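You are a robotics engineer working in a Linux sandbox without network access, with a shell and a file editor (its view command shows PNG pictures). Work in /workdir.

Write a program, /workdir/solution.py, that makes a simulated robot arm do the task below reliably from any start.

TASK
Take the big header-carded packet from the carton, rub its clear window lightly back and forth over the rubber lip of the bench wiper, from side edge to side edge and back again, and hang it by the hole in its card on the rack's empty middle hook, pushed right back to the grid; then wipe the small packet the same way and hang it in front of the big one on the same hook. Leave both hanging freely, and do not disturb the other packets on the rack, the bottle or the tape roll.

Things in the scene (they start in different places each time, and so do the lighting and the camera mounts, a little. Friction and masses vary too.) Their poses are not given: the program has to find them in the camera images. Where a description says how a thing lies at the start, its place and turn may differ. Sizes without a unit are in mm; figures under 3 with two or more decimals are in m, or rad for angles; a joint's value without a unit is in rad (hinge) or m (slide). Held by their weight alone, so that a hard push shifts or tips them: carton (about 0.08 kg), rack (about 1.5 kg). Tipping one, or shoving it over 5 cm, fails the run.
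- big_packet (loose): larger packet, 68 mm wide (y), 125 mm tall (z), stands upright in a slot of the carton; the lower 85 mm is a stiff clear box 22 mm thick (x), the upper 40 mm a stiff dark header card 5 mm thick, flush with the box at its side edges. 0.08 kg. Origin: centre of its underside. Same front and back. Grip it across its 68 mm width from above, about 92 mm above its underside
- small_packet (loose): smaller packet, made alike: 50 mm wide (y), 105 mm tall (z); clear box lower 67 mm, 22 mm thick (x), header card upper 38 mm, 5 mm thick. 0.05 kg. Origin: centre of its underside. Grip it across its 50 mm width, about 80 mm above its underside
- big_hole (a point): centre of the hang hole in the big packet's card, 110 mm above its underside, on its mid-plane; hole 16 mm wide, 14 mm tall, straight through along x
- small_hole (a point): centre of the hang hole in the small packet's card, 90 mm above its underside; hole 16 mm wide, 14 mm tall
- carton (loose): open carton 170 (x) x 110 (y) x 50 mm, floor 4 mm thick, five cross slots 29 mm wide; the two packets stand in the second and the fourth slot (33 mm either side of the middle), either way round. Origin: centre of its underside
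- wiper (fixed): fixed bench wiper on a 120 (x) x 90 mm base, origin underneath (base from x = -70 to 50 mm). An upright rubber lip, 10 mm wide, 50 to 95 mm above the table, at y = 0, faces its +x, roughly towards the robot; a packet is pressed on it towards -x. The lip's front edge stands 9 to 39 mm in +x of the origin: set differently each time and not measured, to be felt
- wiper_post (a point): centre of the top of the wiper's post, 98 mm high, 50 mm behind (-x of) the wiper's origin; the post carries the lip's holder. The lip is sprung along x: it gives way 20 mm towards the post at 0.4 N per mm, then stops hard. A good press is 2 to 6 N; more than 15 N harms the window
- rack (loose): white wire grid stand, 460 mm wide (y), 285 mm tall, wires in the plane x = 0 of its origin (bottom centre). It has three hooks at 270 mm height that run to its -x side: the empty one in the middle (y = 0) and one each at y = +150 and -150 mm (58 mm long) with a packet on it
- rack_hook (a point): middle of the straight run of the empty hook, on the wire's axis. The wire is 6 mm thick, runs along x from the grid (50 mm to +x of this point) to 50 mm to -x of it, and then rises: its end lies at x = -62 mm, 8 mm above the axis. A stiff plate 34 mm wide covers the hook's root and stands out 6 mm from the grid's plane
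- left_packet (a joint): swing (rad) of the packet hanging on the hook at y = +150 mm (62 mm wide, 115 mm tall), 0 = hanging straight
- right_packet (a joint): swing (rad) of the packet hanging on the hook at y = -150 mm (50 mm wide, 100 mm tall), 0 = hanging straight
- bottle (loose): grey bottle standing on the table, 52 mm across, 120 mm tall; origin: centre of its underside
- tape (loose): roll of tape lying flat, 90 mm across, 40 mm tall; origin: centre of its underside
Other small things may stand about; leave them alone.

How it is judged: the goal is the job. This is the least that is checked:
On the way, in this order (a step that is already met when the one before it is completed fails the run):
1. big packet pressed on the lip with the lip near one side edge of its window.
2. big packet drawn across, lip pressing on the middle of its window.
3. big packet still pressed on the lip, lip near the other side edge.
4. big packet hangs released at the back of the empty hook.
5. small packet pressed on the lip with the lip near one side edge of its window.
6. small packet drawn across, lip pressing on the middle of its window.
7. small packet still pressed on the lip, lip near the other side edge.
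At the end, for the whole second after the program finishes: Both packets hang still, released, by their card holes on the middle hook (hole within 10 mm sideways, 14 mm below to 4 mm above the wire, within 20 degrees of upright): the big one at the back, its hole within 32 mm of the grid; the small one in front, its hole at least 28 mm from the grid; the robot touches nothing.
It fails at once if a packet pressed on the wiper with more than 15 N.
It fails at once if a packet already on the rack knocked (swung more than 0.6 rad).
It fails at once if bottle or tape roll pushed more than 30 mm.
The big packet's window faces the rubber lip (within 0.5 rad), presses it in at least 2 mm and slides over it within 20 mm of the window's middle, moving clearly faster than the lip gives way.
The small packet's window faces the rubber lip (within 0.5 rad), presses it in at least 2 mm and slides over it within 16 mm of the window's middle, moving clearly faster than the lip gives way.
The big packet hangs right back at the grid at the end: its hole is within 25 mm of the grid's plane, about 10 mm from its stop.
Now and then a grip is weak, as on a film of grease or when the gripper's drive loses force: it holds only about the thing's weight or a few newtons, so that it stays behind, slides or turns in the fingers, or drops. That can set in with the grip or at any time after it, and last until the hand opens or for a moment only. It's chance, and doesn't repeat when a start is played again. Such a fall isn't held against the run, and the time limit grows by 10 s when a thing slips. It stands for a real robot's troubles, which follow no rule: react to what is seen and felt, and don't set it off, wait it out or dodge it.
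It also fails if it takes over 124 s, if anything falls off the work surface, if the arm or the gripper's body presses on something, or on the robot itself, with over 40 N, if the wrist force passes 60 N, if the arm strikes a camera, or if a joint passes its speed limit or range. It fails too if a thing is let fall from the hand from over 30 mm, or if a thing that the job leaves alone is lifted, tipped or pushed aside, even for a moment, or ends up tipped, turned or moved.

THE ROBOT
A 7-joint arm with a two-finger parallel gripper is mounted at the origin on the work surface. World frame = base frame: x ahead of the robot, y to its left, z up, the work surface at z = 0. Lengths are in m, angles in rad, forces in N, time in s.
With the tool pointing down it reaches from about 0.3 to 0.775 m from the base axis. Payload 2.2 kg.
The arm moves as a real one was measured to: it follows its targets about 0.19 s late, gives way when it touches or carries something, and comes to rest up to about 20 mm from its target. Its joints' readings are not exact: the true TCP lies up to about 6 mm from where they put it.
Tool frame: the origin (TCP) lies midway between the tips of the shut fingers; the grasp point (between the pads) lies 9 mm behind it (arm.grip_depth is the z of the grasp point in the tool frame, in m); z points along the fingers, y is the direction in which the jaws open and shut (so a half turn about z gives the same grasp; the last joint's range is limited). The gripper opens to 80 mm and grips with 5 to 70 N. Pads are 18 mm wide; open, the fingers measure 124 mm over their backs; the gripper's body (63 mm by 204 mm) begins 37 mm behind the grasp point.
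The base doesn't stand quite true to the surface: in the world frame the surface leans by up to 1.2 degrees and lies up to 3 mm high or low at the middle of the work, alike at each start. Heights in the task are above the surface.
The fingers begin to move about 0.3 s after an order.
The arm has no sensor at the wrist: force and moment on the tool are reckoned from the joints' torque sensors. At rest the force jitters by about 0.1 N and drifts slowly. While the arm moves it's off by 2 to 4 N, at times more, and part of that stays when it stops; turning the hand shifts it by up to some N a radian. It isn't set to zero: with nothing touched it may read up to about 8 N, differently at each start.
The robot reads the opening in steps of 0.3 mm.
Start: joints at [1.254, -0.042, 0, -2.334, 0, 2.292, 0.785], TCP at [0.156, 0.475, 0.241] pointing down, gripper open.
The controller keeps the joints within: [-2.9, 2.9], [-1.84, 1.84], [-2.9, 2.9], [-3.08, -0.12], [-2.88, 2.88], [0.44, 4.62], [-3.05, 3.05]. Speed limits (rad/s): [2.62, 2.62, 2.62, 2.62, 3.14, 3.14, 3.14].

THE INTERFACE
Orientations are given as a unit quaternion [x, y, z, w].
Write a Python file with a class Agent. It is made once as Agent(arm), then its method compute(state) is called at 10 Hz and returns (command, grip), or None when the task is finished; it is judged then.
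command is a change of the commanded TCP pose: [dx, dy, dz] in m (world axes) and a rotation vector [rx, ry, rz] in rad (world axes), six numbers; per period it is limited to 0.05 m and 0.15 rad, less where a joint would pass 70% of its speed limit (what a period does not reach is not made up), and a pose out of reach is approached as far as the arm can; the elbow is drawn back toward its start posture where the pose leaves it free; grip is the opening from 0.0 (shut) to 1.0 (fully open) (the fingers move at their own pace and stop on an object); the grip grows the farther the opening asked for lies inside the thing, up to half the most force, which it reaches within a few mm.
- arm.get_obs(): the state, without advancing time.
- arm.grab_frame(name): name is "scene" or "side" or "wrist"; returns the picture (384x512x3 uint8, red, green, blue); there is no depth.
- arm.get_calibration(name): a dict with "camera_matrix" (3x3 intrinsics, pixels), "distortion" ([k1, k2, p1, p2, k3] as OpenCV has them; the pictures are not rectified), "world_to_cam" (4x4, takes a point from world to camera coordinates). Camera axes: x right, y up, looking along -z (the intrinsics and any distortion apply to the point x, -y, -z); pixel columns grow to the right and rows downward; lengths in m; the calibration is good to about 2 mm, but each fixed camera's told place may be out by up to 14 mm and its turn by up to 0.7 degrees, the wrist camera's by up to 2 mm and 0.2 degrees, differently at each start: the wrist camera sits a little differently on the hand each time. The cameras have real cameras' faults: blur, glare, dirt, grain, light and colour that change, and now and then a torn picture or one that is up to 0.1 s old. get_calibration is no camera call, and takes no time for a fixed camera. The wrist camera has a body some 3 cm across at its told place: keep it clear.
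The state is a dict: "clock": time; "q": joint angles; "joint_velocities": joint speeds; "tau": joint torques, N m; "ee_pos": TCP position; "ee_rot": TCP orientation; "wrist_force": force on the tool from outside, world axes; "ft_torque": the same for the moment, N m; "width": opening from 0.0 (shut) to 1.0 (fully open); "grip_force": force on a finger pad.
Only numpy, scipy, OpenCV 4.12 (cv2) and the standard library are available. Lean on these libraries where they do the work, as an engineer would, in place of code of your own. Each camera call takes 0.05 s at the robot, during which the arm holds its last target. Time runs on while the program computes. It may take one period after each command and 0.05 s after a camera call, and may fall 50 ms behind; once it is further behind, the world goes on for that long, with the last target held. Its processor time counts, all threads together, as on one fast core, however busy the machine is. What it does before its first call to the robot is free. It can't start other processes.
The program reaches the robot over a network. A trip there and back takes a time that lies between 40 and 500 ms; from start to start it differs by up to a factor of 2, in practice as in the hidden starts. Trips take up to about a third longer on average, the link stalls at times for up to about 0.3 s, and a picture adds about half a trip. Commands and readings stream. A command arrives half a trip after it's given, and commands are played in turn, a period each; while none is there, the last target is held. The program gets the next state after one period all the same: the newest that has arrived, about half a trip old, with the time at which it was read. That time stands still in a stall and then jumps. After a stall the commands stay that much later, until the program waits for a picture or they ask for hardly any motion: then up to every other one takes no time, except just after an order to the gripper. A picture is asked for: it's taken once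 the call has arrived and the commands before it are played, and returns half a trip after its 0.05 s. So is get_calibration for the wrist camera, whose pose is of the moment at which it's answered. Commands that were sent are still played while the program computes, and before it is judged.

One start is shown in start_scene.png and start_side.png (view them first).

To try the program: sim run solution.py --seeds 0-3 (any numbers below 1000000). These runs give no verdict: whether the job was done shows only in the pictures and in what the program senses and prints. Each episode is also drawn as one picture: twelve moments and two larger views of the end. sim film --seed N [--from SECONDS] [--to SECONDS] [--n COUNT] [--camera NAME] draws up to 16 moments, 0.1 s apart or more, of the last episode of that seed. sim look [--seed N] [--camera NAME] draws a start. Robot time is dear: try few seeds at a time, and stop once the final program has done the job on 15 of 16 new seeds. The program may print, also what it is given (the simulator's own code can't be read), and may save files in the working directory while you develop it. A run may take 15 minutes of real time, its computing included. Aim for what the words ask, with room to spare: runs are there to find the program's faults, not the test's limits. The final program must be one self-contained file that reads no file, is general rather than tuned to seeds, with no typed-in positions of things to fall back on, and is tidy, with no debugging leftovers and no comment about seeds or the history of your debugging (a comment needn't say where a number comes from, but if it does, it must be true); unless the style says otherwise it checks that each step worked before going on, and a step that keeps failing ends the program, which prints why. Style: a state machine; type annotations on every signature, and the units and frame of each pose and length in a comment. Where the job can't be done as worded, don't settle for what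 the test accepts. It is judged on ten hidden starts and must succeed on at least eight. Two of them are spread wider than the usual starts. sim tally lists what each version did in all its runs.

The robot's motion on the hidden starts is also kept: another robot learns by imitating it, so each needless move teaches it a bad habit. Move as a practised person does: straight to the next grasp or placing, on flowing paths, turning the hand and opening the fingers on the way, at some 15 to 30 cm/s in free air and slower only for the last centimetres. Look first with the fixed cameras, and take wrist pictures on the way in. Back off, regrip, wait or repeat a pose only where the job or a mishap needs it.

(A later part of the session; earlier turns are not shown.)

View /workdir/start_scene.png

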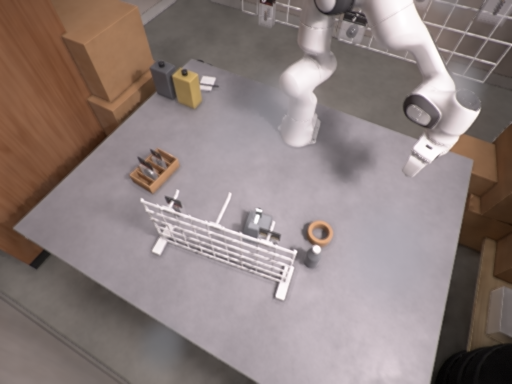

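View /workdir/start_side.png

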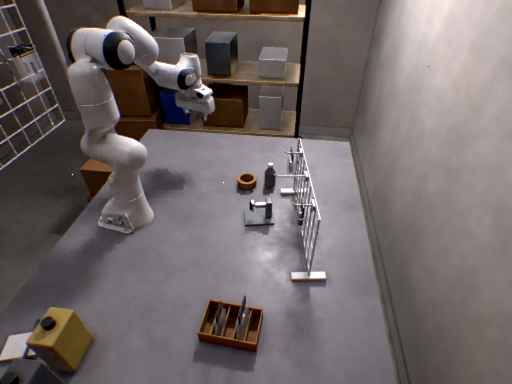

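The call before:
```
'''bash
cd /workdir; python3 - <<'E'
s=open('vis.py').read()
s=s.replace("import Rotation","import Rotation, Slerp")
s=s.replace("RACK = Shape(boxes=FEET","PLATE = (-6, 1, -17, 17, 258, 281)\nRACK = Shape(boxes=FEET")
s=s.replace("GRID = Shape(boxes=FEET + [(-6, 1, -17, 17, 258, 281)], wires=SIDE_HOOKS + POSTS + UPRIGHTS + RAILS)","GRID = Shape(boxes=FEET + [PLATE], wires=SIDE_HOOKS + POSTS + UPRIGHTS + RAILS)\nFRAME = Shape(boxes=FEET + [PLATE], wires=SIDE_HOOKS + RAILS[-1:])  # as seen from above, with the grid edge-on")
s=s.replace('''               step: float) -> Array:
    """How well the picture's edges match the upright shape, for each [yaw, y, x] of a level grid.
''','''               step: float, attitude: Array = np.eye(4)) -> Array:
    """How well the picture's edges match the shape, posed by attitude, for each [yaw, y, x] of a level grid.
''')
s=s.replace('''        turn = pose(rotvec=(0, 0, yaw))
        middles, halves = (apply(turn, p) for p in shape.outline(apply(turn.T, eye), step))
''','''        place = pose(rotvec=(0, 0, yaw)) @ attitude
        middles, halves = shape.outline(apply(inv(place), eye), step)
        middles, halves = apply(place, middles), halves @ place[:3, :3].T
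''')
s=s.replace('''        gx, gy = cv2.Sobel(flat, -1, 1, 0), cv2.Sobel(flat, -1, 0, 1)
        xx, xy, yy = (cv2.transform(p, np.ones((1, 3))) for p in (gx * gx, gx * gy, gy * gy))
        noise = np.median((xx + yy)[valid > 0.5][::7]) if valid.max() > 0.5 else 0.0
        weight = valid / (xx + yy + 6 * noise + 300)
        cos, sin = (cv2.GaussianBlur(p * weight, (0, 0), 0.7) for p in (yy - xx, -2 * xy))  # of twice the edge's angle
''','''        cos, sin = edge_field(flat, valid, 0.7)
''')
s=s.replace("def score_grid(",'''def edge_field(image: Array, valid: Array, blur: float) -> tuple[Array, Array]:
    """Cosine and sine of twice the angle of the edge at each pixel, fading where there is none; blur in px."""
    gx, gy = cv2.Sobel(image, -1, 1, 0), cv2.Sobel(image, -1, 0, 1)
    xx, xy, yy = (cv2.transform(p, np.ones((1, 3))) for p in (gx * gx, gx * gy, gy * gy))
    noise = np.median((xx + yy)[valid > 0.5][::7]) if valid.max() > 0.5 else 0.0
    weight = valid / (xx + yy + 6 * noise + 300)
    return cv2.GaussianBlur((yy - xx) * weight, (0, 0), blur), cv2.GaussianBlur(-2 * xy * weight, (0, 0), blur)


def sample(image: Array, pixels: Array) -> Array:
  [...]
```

```text
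seed 28: ran (51.23 s, 4.39 s of it while the program computed)
  peaks (forces smoothed over 0.04 s; joint_speed as a share of its limit): {'wrist_N': 2.24, 'joint_speed': 0.72}
    13.1 s, big packet, find the wiper: it slid 34 mm and turned 0.40 rad in the fingers
    42.1 s, big packet, find the loose packet: it is not to be seen
    44.0 s, big packet, find the loose packet: it is not to be seen
    46.5 s, big packet, find the loose packet: it is not to be seen
    49.3 s, big packet, find the loose packet: it is not to be seen
    Giving up: failed 4 times to find the loose packet.
seed 30: ran (120.7 s, 7.53 s of it while the program computed)
  peaks (forces smoothed over 0.04 s; joint_speed as a share of its limit): {'wrist_N': 13.82, 'joint_speed': 0.72}
    35.4 s, small packet, find the wiper: the grip has weakened to 15 N
    54.1 s, small packet, pick up the fallen packet: the fingers met something on the way in
    65.8 s, small packet, pick up the fallen packet: the fingers met something on the way in
    76.0 s, small packet, grasp the packet: the fingers hold 30 mm with 0 N
    77.7 s, small packet, find the loose packet: it is not to be seen
    85.9 s, small packet, grasp the packet: the fingers hold 30 mm with 0 N
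    95.7 s, small packet, grasp the packet: the fingers hold 30 mm with 0 N
    106.3 s, small packet, pick up the fallen packet: the fingers met something on the way in
    119.2 s, small packet, grasp the packet: the fingers hold 30 mm with 0 N
    Giving up: failed 4 times to grasp the packet.
seed 25: ran (36.18 s, 2.35 s of it while the program computed)
  peaks (forces smoothed over 0.04 s; joint_speed as a share of its limit): {'wrist_N': 5.21, 'joint_speed': 0.44}
    15.1 s, big packet, press the packet on the lip: the lip is not to be seen
    21.9 s, big packet, press the packet on the lip: the lip is pushed in by 5 mm
    27.8 s, big packet, press the packet on the lip: the lip is not to be seen
    34.7 s, big packet, press the packet on the lip: the lip is pushed in by 6 mm
    Giving up: failed 4 times to press the packet on the lip.
seed 2: ran (103.84 s, 5.97 s of it while the program computed)
  peaks (forces smoothed over 0.04 s; joint_speed as a share of its limit): {'wrist_N': 17.22, 'joint_speed': 0.71}
    11.7 s, big packet, find the wiper: it slid 34 mm and turned 0.49 rad in the fingers
    52.0 s, big packet, pick up the fallen packet: the fingers hold 48 mm with 0 N
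    68.7 s, big packet, pick up the fallen packet: the fingers hold 48 mm with 0 N
    85.5 s, big packet, pick up the fallen packet: the fingers hold 48 mm with 0 N
    102.3 s, big packet, pick up the fallen packet: the fingers hold 48 mm with 0 N
    Giving up: failed 4 times to pick up the fallen packet.
4 run
== 28
  6.3 carton sup [0.71 0.57 0.53] [  5.4 -12.9  -3.5   8.7   4.1   4.2]
  9.4 grasped  [298.    0.5  -1.2  -1.4   2.1   2.2   2.4]
 21.7 loose sup [0.54] [ 421.   120.9   -0.6 -970.6 -119.1  209.   400.   120.     1.1  160. ]
 23.6 loose sup [0.54] [ 422.8  122.5    5.4 -984.6 -114.   132.8  338.5  110.7    1.3   30. ]
 28.8 grasped  [-764.7   -0.1   -2.6   -1.4   -4.9   26.8   -2.5]
 42.1 loose sup [0.25] [351.3 212.3   3.1  41.3  39.9 998.4 360.  200.    1.9 160. ]
 44.0 loose sup [0.16] [  64.5  342.1   67.3  741.5 -669.1  -50.8  280.   200.     2.3  160. ]
 46.5 loose sup [0.17] [ 470.9  259.9   27.2 -670.6  631.1  389.8  360.   370.     3.4  160. ]
 49.3 loose sup [0.31] [ 137.4  -86.5   70.2  894.9 -437.6  -87.4  360.    30.     0.5  160. ]
== 30
  4.4 carton sup [0.66 0.61 0.48] [ -3.   -1.8   1.6  14.3   8.2 -25.8]
  7.1 grasped  [220.8   1.4   0.2  -0.4  -5.9   1.3  -1.6]
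  9.8 wiper sup [0.69 0.72] [  37.2   16.3   17.1   -4.4   11.9   -5.5 -148. ]
 12.5 press sup [0.6  0.59] [  8.7   0.  -28.6  -0.4  -0.6   0.1   4.4   5.8 -16.9]
 16.4 press sup [0.58 0.56] [  7.9   0.  -29.1  -0.6  -0.7   0.6   5.    4.9 -15.5]
 18.6 hook1 sup [0.49] [ 0.8 -2.4  0.2  8.4  3.2  0.9]
 20.4 hook2 sup [0.48] [-0.3 -0.3 -0.7  2.  -2.8  0.1]
 23.5 on sup [0.47] [ -0.3   0.4   1.1  -0.6  -0.6  -0.7 -84.7  -0.3 268.4]
 28.6 hungrack sup [0.55] [-0.  -0.1 -0.4 -0.   0.7 -1.2]
 28.6 hung sup [0.77] [-16.7   0.5 264.2  -5.2   2.2   6.6]
 31.1 carton sup [0.65 0.51] [ 1.1 -1.6  0.1  1.3  0.5 -2.1]
 34.3 grasped  [177.7   1.5   0.9  -0.7  -3.    3.4  -2.9]
 46.6 loose sup [0.37] [495.1 188.3  -4.3 -40.7   6.8 999.1 440.  120.   -0.2 160. ]
 48.5 carton sup [0.62 0.  ] [ -0.4  -0.6  -0.  -17.5   2.6   6.2]
 48.5 loose sup [0.55] [ 499.3  264.1    6.5 -290.2 -858.2  423.4  492.4  188.8    0.4   30. ]
 57.8 carton sup [0.52 0.  ] [ 8.9  9.3 -1.9  6.7  1.5 61.4]
 57.8 loose sup [0.49] [ 412.1  219.8   10.   959.9 -280.1    7.5  499.3  264.1    0.9  160. ]
 59.7 carton sup [0.64 0.  ] [-1.7  1.1  2.2  7.1 -8.8  5. ]
 59.7 loose sup [0.59] [ 412.6  227.4   14.1  966.4 -256.2  -22.3  476.4  201.1   -0.9   30. ]
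 70.2 carton sup [0.68 0.  ] [ 1.2  0.3 -0.5 -7.1 -1.6 -2.1]
 70.2 loose sup [0.43] [429.6 239.7  57.5 -11.5  -7.1 999.9 412.6 227.4   1.8 160. ]
 77.7 carton sup [0.66 0.  ] [ 0.4  0.9  0.3  7.3 -0.4  6. ]
 77.7 loose sup [0.31] [ 378.1   33.7   67.4 -688.4  720.4  -84.   429.6  239.7    1.5  160. ]
 79.7 carton sup [0.74 0.  ] [ -0.9  -0.7   0.6 -14.7  11.   -0.4]
 79.7 loose sup [0.36] [360.4 241.9  12.5 360.2  -9.6 932.8 349.6 239.7   1.8 160. ]
 88.0 loose sup [0.41] [ 420.7  228.     8.6 -498.3  172.6  849.7  280.4  241.9    4.5  160. ]
 90.0 carton sup [0.69 0.  ] [ 0.6  0.9 -0.5 14.3 -7.2  1.4]
 90.0 loose sup [0.42] [406.6 259.8  41.4 -13.7   2.3 999.9 387.3 239.6   3.1  30. ]
 97.5 loose sup [0.44] [ 455.2  216.6   14.1 -730.8  269.2  627.3  326.6  259.8    2.6  160. ]
 99.4 carton sup [0.69 0.  ] [-0.7  1.  -0.1  1.   5.6 -0.2]
 99.4 loose sup [0.37] [ 348.1  240.5   19.8  972.4 -220.9  -75.3  406.3  234.6    1.9   30. ]
111.2 loose sup [0.35] [ 383.   316.9   11.  -222.6 -963.7 -147.5  268.1  240.4    3.6  160. ]
113.3 carton sup [0.64 0.  ] [-6.6  2.7  0.9  2.  -4.5 -5.3]
113.3 loose sup [0.48] [394.5 242.8  41.7 -52.   87.5 994.8 368.1 252.3   2.6  30. ]
== 25
  6.0 carton sup [0.7  0.65 0.52] [  5.7  -7.5  -4.3  16.2   5.3 -31.3]
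  8.5 grasped  [297.3   0.2  -1.   -1.5   0.3   2.7   2.1]
 11.4 wiper sup [0.57 0.58] [ 12.3  10.6 -21.5  -3.1   3.3   9.7  11.8]
 14.1 press sup [0.56 0.49] [  3.7 200.   26.7  -0.6   1.2   1.3   6.6 -23.3  16.6]
 15.1 press sup [0.62 0.14] [ -0.7 200.   27.2   0.3  -0.1  -0.7   5.6 -20.1  17.1]
 17.2 wiper sup [0.64 0.65] [11.5 -0.5  0.4 -0.6  7.1 -3.6  3.2]
 19.9 press sup [0.57 0.46] [  1.2 200.   29.    1.1   0.5   1.2  -2.  -15.7  10.1]
 20.9 press sup [0.63 0.51] [  3.8 200.   29.    0.5   0.1   1.   -0.6 -18.   12.5]
 21.9 press sup [0.59 0.51] [  4.9 200.   29.1   1.2   0.2   0.6   0.6 -15.1  10.8]
 24.1 wiper sup [0.67 0.68] [11.3  0.   0.4  0.1  3.3 -3.4 -0.4]
 26.8 press sup [0.57 0.47] [  1.4 200.   29.    1.2   0.2   1.   -3.8 -13.6  10.9]
 27.8 press sup [0.61 0.19] [ -4.1 200.   29.2   0.9   0.3   0.8  -3.5 -16.6  12.7]
 29.9 wiper sup [0.64 0.63] [11.7 -0.2  0.2  1.2 -1.6  5.1 -0.7]
 32.6 press sup [0.58 0.49] [  1.9 200.   29.6   1.1   0.2  -0.4  -3.2 -18.8  11.3]
 33.6 press sup [0.62 0.48] [  3.9 200.   29.8   0.9   0.2  -0.2  -1.1 -19.3  13.9]
 34.7 press sup [0.6  0.49] [  5.7 200.   29.7   1.2   0.1  -1.   -2.3 -16.5  11.9]
== 2
  6.0 carton sup [0.67 0.63 0.44] [-5.1 -9.2 -2.3 15.9 10.9 -3.2]
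  8.7 grasped  [177.6   0.9  -1.   -1.1  -0.    2.4   1.6]
 20.6 loose sup [0.73] [ 385.6   82.6    6.2 -862.4  504.    47.2  360.1  119.8    4.8  160. ]
 22.3 loose sup [0.69] [ 385.8   81.4    6.4 -859.7  508.6   46.7  312.4  125.3    5.4   30. ]
 27.5 grasped  [-967.8    4.5    5.6    0.9   13.8  -15.2    2.8]
 40.8 loose sup [0.6] [ 373.4  175.8    0.5 -460.2  883.4   88.6  360.1  199.8    6.1  160. ]
 42.8 loose sup [0.64] [ 373.9  174.7    7.1 -460.4  886.7   43.4  334.3  250.8    7.2   30. ]
 56.3 loose sup [0.7] [ 375.4  174.2    1.3 -361.2  928.8   83.4  373.9  174.7    5.5  160. ]
 59.5 loose sup [0.67] [ 376.6  173.7    6.3 -368.9  928.5   42.6  344.8  253.1    7.1   30. ]
 73.2 loose sup [0.72] [ 376.   173.5    1.4 -364.1  927.7   83.   376.7  173.6    5.5  160. ]
 76.3 loose sup [0.69] [ 376.9  173.4    6.1 -368.3  928.7   42.4  345.2  252.2    7.1   30. ]
 89.9 loose sup [0.73] [ 376.6  175.2    2.8 -365.3  927.4   80.2  376.9  173.3    5.5  160. ]
 93.2 loose sup [0.72] [ 377.4  174.1    8.  -372.4  927.4   35.3  345.6  253.9    7.1   30. ]
Traceback (most recent call last):
  File "/workdir/t_coarse.py", line 19, in <module>
    for r in R:print(*r[:2],'%.2f'%r[2],r[3][:2],*r[5],'BAD' if r[3][0]>.035 else '')
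               ~~~~~^^^^^^^^^^^^^^^^^^^^^^^^^^^^^^^^^^^^^^^^^^^^^^^^^^^^^^^^^^^^^^^^^
TypeError: Value after * must be an iterable, not int

real	1m41.669s
user	0m0.043s
sys	0m0.023s
```

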